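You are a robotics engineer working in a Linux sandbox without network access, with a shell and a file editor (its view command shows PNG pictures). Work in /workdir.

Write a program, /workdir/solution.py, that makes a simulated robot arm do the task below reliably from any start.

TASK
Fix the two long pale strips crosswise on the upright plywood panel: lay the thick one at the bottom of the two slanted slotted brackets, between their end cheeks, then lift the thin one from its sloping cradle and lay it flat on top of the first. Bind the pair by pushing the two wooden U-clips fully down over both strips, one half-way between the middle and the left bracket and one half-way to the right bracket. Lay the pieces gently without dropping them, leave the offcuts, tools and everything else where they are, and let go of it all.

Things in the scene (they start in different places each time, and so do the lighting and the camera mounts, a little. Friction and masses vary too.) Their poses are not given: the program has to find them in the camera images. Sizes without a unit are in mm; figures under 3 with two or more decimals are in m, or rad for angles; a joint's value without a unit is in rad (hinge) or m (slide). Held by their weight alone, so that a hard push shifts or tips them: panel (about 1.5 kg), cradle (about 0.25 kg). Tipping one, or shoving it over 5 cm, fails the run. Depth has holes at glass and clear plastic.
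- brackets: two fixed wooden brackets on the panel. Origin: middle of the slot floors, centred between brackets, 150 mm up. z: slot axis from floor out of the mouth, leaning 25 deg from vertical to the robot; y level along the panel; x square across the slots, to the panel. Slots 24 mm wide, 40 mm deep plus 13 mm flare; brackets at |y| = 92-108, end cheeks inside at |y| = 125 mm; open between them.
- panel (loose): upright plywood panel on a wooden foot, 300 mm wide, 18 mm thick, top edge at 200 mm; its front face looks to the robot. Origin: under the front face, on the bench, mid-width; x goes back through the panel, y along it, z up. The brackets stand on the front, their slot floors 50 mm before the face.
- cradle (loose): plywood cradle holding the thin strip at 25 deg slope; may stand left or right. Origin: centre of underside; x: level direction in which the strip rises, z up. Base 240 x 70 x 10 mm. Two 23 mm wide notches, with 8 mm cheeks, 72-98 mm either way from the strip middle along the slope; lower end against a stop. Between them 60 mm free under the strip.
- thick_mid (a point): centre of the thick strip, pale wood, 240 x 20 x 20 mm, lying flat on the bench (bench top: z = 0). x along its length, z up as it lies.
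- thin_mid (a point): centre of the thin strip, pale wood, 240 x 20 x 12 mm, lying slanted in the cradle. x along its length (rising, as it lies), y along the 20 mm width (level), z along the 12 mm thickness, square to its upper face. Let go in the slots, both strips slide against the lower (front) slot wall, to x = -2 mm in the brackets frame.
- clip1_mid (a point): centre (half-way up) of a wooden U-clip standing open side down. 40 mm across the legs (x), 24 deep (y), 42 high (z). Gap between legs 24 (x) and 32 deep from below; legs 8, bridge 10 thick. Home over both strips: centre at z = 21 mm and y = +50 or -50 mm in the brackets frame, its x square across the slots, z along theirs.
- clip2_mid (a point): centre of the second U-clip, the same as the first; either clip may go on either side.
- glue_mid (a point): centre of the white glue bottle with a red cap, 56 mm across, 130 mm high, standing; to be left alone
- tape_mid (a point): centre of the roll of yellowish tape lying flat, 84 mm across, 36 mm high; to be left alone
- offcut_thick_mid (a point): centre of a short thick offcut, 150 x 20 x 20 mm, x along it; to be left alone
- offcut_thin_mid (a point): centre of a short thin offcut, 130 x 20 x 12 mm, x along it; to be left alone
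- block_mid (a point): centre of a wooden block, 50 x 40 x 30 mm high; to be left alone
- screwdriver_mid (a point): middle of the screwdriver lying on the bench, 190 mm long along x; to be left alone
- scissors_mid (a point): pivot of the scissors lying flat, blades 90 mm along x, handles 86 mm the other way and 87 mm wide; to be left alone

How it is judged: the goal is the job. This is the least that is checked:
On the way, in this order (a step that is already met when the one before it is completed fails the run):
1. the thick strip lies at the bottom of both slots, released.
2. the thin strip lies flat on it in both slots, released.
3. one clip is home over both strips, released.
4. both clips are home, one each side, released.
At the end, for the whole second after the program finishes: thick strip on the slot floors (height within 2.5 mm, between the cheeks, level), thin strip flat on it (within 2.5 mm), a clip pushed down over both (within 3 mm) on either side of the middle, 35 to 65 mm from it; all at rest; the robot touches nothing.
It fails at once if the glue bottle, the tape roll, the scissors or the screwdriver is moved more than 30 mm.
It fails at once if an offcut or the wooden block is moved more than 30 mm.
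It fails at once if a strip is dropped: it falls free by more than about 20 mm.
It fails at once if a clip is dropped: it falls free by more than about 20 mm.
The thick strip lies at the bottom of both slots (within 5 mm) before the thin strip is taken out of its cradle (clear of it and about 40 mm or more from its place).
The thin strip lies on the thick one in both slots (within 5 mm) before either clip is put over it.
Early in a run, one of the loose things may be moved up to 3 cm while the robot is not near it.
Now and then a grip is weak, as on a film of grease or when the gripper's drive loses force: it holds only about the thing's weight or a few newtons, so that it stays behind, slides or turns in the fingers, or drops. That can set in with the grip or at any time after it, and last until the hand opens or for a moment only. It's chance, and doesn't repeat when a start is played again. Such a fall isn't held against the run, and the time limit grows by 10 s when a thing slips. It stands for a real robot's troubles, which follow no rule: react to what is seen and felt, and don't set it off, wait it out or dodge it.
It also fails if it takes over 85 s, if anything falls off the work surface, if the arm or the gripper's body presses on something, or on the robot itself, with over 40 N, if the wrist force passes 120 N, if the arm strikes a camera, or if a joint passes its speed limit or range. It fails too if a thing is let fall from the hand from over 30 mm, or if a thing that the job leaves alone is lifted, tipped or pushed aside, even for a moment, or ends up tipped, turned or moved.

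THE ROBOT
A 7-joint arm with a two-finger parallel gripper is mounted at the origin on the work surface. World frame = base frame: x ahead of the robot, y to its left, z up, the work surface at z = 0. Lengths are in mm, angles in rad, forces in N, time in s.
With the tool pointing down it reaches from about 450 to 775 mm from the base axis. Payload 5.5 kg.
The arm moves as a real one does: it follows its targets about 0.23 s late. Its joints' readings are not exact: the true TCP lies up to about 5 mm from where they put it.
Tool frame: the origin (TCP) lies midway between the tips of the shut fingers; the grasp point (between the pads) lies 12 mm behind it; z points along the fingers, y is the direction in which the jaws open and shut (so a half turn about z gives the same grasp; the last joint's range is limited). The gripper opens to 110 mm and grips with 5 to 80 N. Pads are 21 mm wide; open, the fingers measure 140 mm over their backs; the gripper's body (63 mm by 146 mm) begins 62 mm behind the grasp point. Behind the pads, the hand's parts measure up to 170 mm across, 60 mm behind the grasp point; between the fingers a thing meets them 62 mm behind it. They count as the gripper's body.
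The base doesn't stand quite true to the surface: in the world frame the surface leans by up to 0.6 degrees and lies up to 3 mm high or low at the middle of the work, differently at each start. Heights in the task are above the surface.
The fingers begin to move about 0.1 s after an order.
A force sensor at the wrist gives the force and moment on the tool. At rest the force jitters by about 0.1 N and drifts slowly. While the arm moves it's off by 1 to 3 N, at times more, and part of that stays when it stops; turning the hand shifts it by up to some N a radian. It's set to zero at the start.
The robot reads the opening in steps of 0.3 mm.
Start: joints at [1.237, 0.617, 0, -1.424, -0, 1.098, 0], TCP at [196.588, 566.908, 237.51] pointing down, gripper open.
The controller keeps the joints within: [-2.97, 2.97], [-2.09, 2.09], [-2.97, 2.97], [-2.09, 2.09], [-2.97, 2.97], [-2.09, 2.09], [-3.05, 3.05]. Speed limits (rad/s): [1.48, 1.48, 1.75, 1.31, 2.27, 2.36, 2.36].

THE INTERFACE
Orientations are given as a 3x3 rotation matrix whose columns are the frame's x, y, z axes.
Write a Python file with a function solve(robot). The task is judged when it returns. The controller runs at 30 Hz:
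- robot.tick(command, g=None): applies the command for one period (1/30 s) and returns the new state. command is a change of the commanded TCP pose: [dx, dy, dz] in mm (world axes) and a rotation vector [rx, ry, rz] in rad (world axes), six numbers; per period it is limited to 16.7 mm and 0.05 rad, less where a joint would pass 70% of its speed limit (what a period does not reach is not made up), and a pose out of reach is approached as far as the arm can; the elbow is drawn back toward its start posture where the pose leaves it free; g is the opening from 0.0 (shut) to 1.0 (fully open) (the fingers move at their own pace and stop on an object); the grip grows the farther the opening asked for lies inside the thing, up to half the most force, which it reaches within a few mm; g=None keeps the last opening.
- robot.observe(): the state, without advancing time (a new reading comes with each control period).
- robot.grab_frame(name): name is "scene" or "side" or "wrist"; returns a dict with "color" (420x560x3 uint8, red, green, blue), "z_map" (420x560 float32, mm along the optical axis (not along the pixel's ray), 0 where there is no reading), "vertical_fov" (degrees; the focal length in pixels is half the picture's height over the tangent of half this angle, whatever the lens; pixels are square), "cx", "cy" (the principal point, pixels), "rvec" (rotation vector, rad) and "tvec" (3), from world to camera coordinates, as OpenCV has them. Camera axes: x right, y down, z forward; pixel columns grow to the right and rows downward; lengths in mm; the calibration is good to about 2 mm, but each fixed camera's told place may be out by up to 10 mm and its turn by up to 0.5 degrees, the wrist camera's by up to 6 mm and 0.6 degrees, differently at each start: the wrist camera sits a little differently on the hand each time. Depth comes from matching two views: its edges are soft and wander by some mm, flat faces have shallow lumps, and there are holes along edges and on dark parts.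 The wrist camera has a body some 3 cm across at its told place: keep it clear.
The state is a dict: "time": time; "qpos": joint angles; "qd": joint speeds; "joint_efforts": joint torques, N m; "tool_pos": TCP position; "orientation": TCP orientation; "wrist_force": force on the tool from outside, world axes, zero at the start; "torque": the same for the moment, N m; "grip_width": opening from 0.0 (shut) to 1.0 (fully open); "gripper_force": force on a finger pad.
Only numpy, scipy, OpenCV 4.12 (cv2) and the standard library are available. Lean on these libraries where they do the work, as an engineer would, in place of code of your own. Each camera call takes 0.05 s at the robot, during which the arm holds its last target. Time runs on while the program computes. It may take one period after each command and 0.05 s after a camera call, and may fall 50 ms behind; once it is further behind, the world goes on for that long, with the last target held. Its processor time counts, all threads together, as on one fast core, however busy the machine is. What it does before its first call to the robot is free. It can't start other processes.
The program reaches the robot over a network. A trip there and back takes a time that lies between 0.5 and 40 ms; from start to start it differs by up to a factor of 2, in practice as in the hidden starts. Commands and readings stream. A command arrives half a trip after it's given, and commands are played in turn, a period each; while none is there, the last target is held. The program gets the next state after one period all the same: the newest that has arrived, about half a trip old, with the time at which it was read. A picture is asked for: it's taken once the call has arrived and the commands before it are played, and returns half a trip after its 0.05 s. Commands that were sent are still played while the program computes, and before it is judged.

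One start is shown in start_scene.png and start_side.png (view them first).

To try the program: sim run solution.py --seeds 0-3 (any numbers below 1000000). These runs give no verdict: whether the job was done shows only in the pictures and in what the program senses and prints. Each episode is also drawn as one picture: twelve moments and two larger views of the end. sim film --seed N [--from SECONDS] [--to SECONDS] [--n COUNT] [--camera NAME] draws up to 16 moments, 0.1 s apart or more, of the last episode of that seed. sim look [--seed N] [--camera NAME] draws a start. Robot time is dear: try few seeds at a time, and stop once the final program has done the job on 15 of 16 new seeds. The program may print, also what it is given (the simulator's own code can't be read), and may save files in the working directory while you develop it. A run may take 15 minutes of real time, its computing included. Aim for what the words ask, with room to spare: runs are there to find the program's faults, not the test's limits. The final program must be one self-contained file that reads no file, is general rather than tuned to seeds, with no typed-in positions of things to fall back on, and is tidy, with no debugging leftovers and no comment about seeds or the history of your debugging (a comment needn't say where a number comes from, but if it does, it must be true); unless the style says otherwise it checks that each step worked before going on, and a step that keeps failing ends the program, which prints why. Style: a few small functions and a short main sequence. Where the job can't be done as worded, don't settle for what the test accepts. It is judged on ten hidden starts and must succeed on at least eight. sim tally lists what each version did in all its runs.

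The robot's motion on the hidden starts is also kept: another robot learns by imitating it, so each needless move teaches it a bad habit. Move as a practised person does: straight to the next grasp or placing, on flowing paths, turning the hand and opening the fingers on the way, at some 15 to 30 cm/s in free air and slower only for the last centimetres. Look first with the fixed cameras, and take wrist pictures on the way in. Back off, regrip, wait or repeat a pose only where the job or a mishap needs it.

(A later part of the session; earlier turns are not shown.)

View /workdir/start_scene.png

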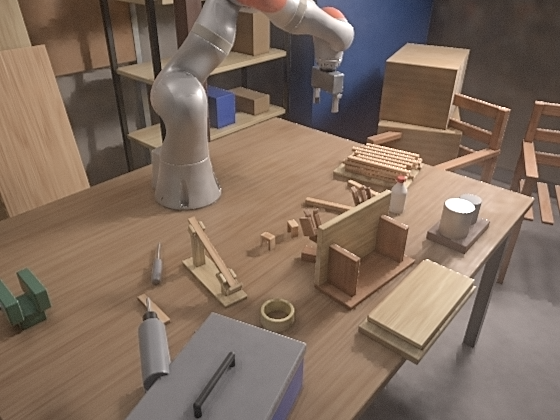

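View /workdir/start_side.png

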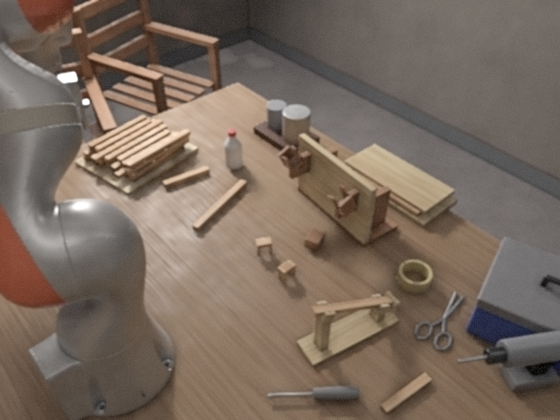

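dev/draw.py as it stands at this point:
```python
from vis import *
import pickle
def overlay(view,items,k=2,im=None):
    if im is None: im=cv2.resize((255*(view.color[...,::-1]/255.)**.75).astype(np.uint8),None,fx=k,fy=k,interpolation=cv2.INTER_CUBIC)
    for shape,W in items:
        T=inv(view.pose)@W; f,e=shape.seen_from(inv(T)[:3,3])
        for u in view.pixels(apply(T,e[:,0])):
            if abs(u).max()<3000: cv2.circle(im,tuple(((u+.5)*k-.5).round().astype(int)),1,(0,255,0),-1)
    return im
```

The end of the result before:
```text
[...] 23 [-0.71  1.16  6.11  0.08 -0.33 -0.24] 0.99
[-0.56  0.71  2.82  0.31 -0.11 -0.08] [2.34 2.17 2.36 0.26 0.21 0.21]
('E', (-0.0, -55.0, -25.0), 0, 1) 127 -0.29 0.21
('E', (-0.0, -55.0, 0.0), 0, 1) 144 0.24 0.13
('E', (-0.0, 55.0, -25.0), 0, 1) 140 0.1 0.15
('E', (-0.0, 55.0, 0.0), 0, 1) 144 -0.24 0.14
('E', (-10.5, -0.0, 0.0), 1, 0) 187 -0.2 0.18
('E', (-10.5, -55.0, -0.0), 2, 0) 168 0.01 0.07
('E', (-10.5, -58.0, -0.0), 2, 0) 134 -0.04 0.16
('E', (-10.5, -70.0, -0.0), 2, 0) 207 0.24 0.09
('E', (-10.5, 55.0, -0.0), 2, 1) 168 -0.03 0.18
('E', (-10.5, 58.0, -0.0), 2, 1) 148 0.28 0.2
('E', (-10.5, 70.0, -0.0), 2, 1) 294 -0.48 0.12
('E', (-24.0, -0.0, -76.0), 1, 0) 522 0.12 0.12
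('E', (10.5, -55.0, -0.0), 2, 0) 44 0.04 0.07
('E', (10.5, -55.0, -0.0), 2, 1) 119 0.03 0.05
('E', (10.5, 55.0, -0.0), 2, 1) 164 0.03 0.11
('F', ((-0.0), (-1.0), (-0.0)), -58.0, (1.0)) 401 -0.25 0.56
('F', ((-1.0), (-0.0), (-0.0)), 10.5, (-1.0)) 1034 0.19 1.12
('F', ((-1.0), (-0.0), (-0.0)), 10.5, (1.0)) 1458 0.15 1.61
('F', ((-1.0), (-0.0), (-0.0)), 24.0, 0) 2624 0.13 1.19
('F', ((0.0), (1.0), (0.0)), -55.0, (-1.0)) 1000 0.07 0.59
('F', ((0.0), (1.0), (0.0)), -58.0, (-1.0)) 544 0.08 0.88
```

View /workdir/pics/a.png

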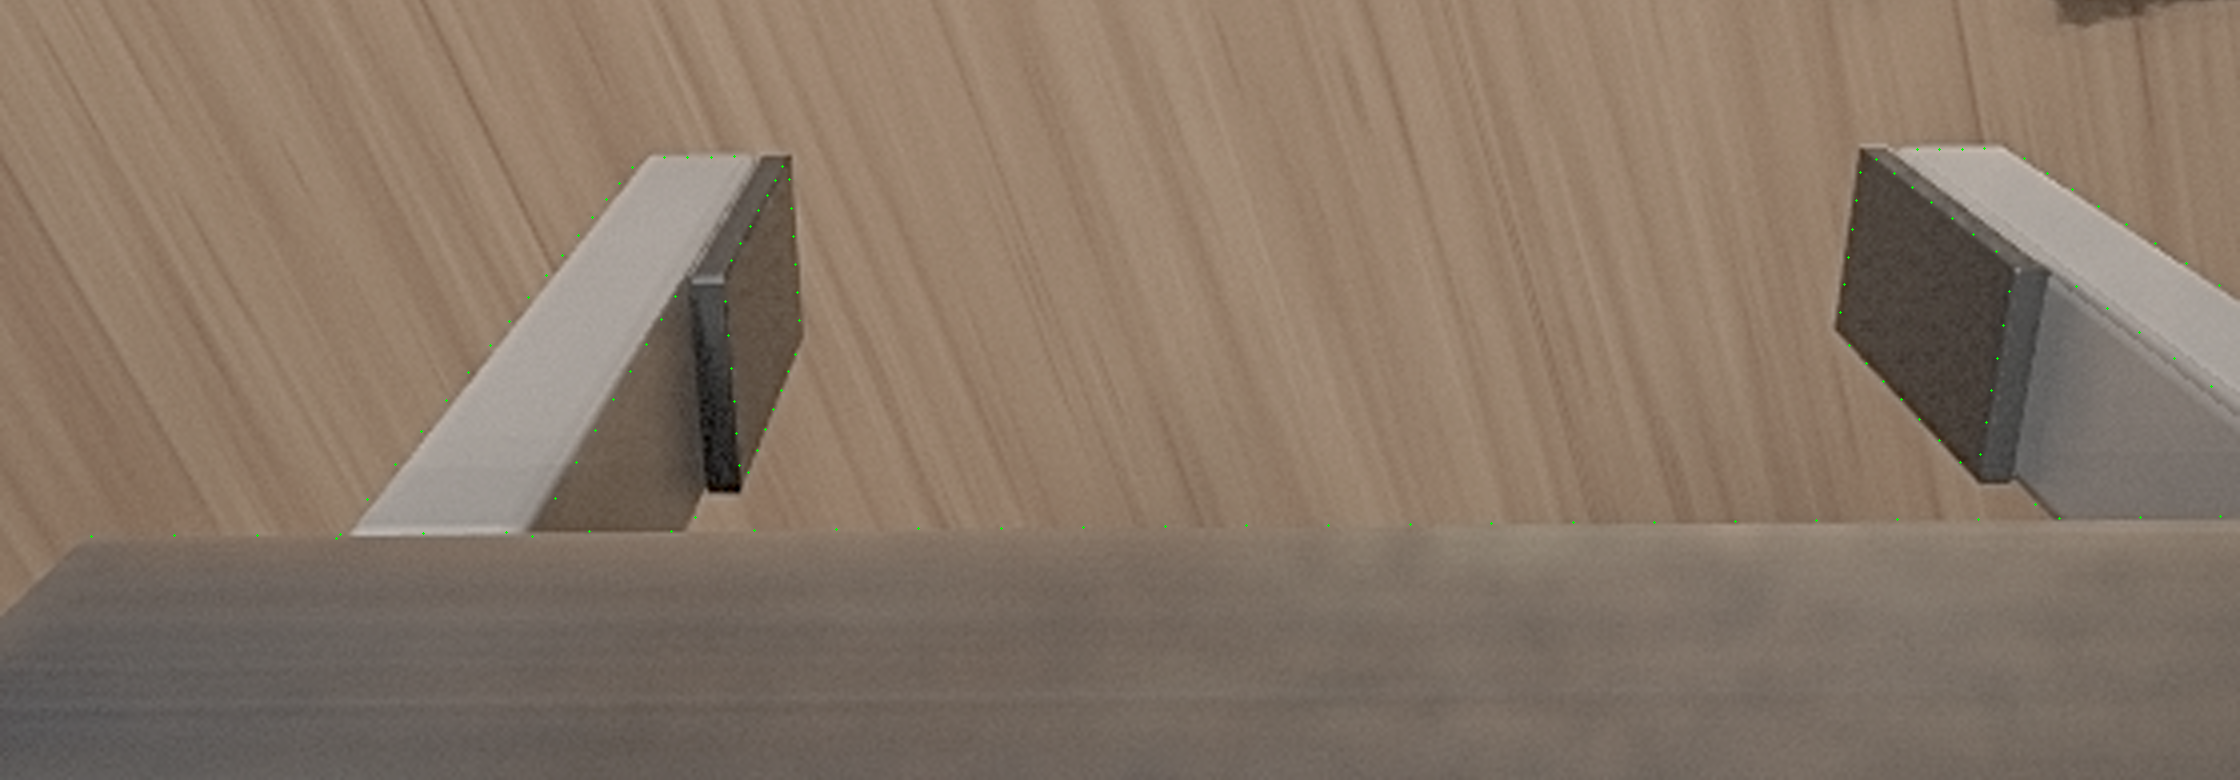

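```bash
cd /workdir/dev; cat > a.py <<'E'
from draw import *
Rs=[]
for k in range(24):
    s,fr=pickle.load(open(f'../data/start{k}.pkl','rb'));v=View(fr['wrist'])
    c=cv2.blur(v.color.astype(np.float32),(9,1)); 
    us=np.r_[30:70:3,200:440:5,510:555:3]; vs=[]
    for u in us:
        v0=np.nonzero((v.depth[:,u]>0)&(v.depth[:,u]<78))[0].min()
        g=norm(c[v0-9:v0+6,u]-c[v0-11:v0+4,u],axis=1); i=1+g[1:-1].argmax(); vs.append(v0-10+i+.5*(g[i+1]-g[i-1])/(2*g[i]-g[i-1]-g[i+1]))
    vs=np.array(vs);x=(us-281.5)/v.focal;m=np.ones(len(x),bool)
    for i in range(6):
        p=np.polyfit(x[m],vs[m],2);r=vs-np.polyval(p,x);m=abs(r)<max(2*r[m].std(),.2)
    z=v.depth;vv,uu=np.mgrid[:420,:560];X=(uu-281.5)/v.focal;Y=(vv-210.5)/v.focal;ok=z>300
    for i in range(6):
        A=np.stack([X,Y,X*0+1],-1);cc=np.linalg.lstsq(A[ok],1/z[ok],rcond=None)[0];res=z-1/(A@cc);ok=(z>300)&(abs(res)<max(2*res[ok].std(),3))
    Rs.append(np.where(ok,res,np.nan))
    print(k,'k1~',(p[0]/(p[2]-210.5)).round(4),r[m].std().round(2),m.sum(), 'plane dist',(1/norm(cc)).round(1))
M=np.nan_to_num(np.nanmean(Rs,0))
col=lambda a:cv2.applyColorMap(np.clip(np.nan_to_num(a)*50+128,0,255).astype(np.uint8),cv2.COLORMAP_TURBO)
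cv2.imwrite('../pics/a.png',np.hstack([col(M),col(Rs[0]),col(Rs[1])]))
E
python3 a.py 2>&1 | grep -v -i warn
```

View /workdir/pics/a.png

```text
  M=np.nan_to_num(np.nanmean(Rs,0))
0 k1~ 0.0036 0.21 55 plane dist 367.1
1 k1~ -0.0004 0.06 76 plane dist 374.1
2 k1~ -0.0004 0.09 59 plane dist 373.1
3 k1~ 0.0026 0.27 56 plane dist 376.7
4 k1~ -0.0019 0.24 57 plane dist 377.2
5 k1~ -0.0034 0.08 69 plane dist 374.4
6 k1~ -0.0003 0.06 70 plane dist 366.5
7 k1~ -0.0055 0.45 74 plane dist 368.5
8 k1~ -0.0075 0.81 77 plane dist 374.0
9 k1~ 0.0007 0.07 75 plane dist 376.0
10 k1~ -0.0028 0.22 58 plane dist 372.1
11 k1~ -0.0031 0.09 67 plane dist 382.3
12 k1~ -0.0021 0.08 77 plane dist 376.1
13 k1~ 0.0003 0.08 55 plane dist 368.7
14 k1~ 0.0012 0.07 72 plane dist 377.9
15 k1~ 0.0004 0.06 74 plane dist 372.8
16 k1~ -0.0013 0.08 66 plane dist 372.4
17 k1~ 0.0004 0.07 72 plane dist 366.2
18 k1~ -0.0021 0.07 71 plane dist 371.1
19 k1~ 0.0014 0.08 57 plane dist 373.0
20 k1~ -0.003 0.08 49 plane dist 377.3
21 k1~ -0.0013 0.06 62 plane dist 371.9
22 k1~ -0.0023 0.08 65 plane dist 378.9
23 k1~ -0.0011 0.08 59 plane dist 374.0
```

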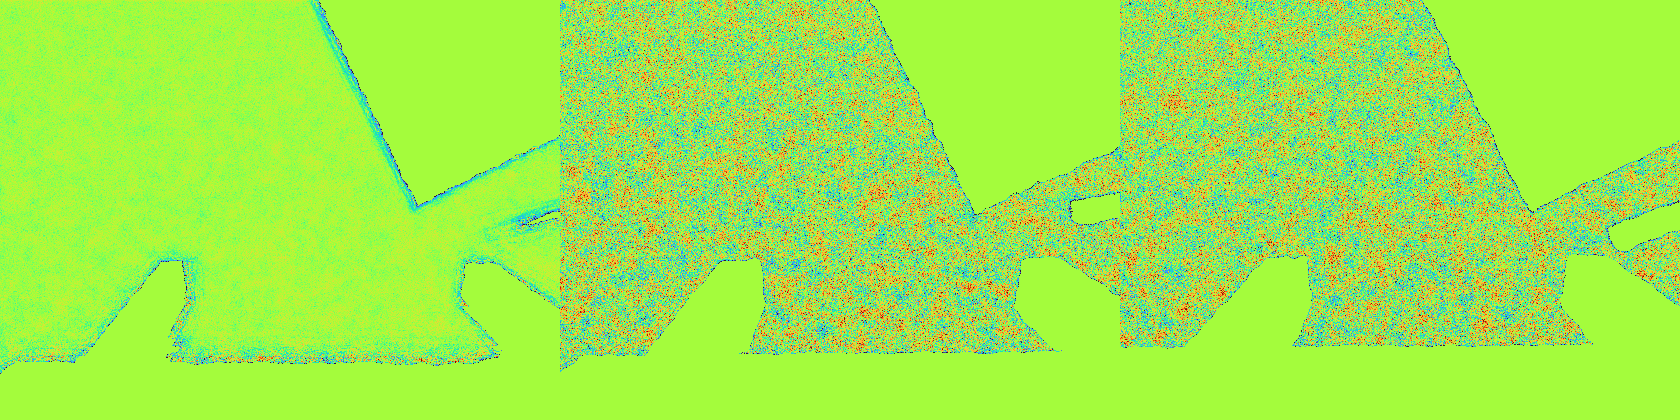

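```bash
cd /workdir/dev; cat > hand2.py <<'E'
from draw import *
from scipy.optimize import minimize
def hand(q,w=110,step=3):
    pl,fw,fz,bx,bz,pt,fb,dw=q; w=w+dw
    B=[box((-bx,bx),(-73,73),(-110,bz))]
    for s in(-1,1):
        B+=[box((-10.5,10.5),(s*w/2,s*(w/2+pt)),(-pl,0)),box((-fw,fw),(s*(w/2+pt),s*(w/2+fb)),(bz,fz))]
    return Shape(B,step)
D=[]
q=np.array([25,10.5,0,24,-76,3,15,0.]);H=hand(q)
for k in range(24):
    s,fr=pickle.load(open(f'../data/start{k}.pkl','rb'));v=View(fr['wrist'])
    T=np.eye(4);T[:3,:3]=s['orientation'];T[:3,3]=s['tool_pos']
    W,_=fit(H,T,v,(10,.02),((20,6),(16,4),(10,3),(8,2)));W,_=fit(H,W,v,(10,.02));D.append((v,T,W))
def cost(q,n=8,show=False):
    H=hand(q);c=0;out=[]
    for v,T,W in D[:n]:
        d={};W,_=fit(H,W,v,(10,.02),((3,1),(3,.6),(3,.4),(3,.4)),dbg=d)
        c+=np.mean(np.log1p((d['shift']/.2)**2))+np.mean(np.log1p((d['gap']/.5)**2))
        cam=inv(W)@v.pose; told=inv(T)@v.pose
        out.append(np.r_[cam[:3,3]-told[:3,3],np.degrees(rotvec(cam@inv(told)))])
    if show: print(np.mean(out,0).round(2),np.std(out,0).round(2),np.min(out,0).round(2),np.max(out,0).round(2))
    return c/n
best=cost(q)
for st in (.5,.5,.5,.25,.25,.25):
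    for i in range(8):
        for sg in(1,-1):
            while True:
                t=q.copy();t[i]+=sg*st;c=cost(t)
                if c<best: best,q=c,t
                else: break
    print(q,best)
cost(q,24,True)
E
time python3 hand2.py
```

```text
[ 25.5  10.5   0.5  24.5 -76.5   3.5  14.5  -0.5] 0.91466852357785
[ 26.   10.5   0.   24.5 -76.5   3.5  14.5  -0.5] 0.8382190896477439
[ 26.   10.5   0.   24.5 -76.5   3.5  14.5  -0.5] 0.8382190896477439
[ 26.    10.5   -0.25  24.5  -76.5    3.5   14.25  -0.5 ] 0.8287742354964145
[ 26.    10.5   -0.25  24.25 -76.5    3.5   14.25  -0.5 ] 0.8158755995172177
[ 26.    10.5   -0.25  24.25 -76.5    3.5   14.25  -0.5 ] 0.8158755995172177
[-0.93  0.19  3.05  0.12  0.2  -0.05] [2.4  2.09 2.42 0.24 0.22 0.21] [-4.7  -4.57 -2.82 -0.35 -0.26 -0.44] [3.97 3.05 6.21 0.57 0.63 0.26]

real	0m13.999s
user	0m13.425s
sys	0m1.148s
```

```bash
cd /workdir/dev; cat >> vis.py <<'E'


def mirrored(make):
    return make(1) + make(-1)

HAND = Shape([box((-24.3, 24.3), (-73, 73), (-110, -76.5))] + mirrored(lambda s: [
    box((-10.5, 10.5), (s * 54.8, s * 58.3), (-26, 0)),
    box((-10.5, 10.5), (s * 58.3, s * 69.1), (-76.5, 0))]), 3)
PANEL_IN_SLOTS = inv(pose((-50, 0, 150), (0, -SLANT, 0)))
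def tool_pose(s):
    T=np.eye(4);T[:3,:3]=s['orientation'];T[:3,3]=s['tool_pos'];return T
def calib(s,f):
    v=View(f);T=tool_pose(s)
    W,_=fit(HAND,T,v,(10,.02),((20,6),(16,4),(10,3),(8,2)));W,_=fit(HAND,W,v,(10,.02),((5,2),(3,1),(3,.6),(3,.4),(3,.4)))
    return inv(v.pose)@T@inv(W)@v.pose
E
cat > pan.py <<'E'
from draw import *
def plot(P,C,i,j,xr,yr,k=7):
    im=np.full((int((yr[1]-yr[0])*k),int((xr[1]-xr[0])*k),3),255,np.uint8)
    for x in range(xr[0],xr[1],10): cv2.line(im,(int((x-xr[0])*k),0),(int((x-xr[0])*k),2000),(220,220,220));cv2.putText(im,str(x),(int((x-xr[0])*k),12),0,.4,(0,0,255))
    for y in range(yr[0],yr[1],10): cv2.line(im,(0,int((yr[1]-y)*k)),(2000,int((yr[1]-y)*k)),(220,220,220));cv2.putText(im,str(y),(0,int((yr[1]-y)*k)),0,.4,(0,0,255))
    u=((P[:,i]-xr[0])*k).astype(int);v=((yr[1]-P[:,j])*k).astype(int);m=(u>=0)&(v>=0)&(u<im.shape[1]-1)&(v<im.shape[0]-1)
    for a in(0,1): im[v[m]+a,u[m]]=im[v[m]+a,u[m]+1]=C[m]
    return im
frames,log=pickle.load(open('../data/ex0.pkl','rb'))
F={t:f for t,s,f,_ in frames}; C=calib(frames[0][1],frames[0][2])
P=Shape([box((0,18),(-150,150),(100,200),PANEL_IN_SLOTS)]+mirrored(lambda s:[box((-20,20),(s*92,s*108),(-8,0)),box((12,20),(s*92,s*108),(0,40)),box((-20,-12),(s*92,s*108),(0,40)),box((-20,20),(s*125,s*131),(-8,50))]),5)
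v=View(F['brfront'],C);c=v.cloud();c=c[(abs(c[:,2]-200)<8)&(c[:,0]>680)];r=cv2.minAreaRect(c[:,:2].astype(np.float32));print(r)
yaw=np.radians(r[2] if r[1][0]<r[1][1] else r[2]-90)
G=pose((*r[0],0),(0,0,yaw))@pose((-9,0,0))@inv(PANEL_IN_SLOTS)
ims=[];pts=[];cols=[]
for t,col in zip(('brfront','br200','br110','br150'),((0,0,0),(255,0,0),(0,150,0),(0,0,255))):
    v=View(F[t],C);W,sc=fit(P,G,v,passes=((20,8),(12,6),(8,4),(5,2)));W,sc=fit(P,W,v)
    if t=='brfront':G=W
    print(t,W[:3,3].round(1),np.degrees(rotvec(inv(G)@W)).round(2),sc);ims.append(overlay(v,[(P,W)]))
    c=apply(inv(W),v.cloud());c[:,1]=abs(c[:,1]);c=c[(c[:,1]>85)&(c[:,1]<140)&(c[:,2]<70)&(c[:,2]>-60)];pts.append(c);cols.append(np.tile(col,(len(c),1)))
cv2.imwrite('../pics/a.png',np.vstack([np.hstack(ims[:2]),np.hstack(ims[2:])]))
p=np.vstack(pts);c=np.vstack(cols);m=abs(p[:,1]-100)<6;m2=p[:,1]>115;m3=abs(p[:,0])<9
cv2.imwrite('../pics/b.png',np.hstack([plot(p[m],c[m],0,2,(-40,70),(-60,70)),plot(p[m2],c[m2],0,2,(-40,40),(-60,70)),plot(p[m3],c[m3],1,2,(80,150),(-60,70))]))
E
python3 pan.py
```

View /workdir/pics/a.png

View /workdir/pics/b.png

```text
((707.3240356445312, 33.71675109863281), (306.6809997558594, 21.96845245361328), 81.39105987548828)
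brfront [648.   43.5 151.6] [ 0.  0. -0.] 0.910958904109589
br200 [649.5  42.4 151.5] [ 0.21 -0.56 -0.25] 0.9077809798270894
br110 [649.4  42.8 151.9] [-0.09 -0.52 -0.02] 0.9111310592459605
br150 [648.6  44.4 151.3] [ 0.35 -0.43 -0.07] 0.9192825112107623
```

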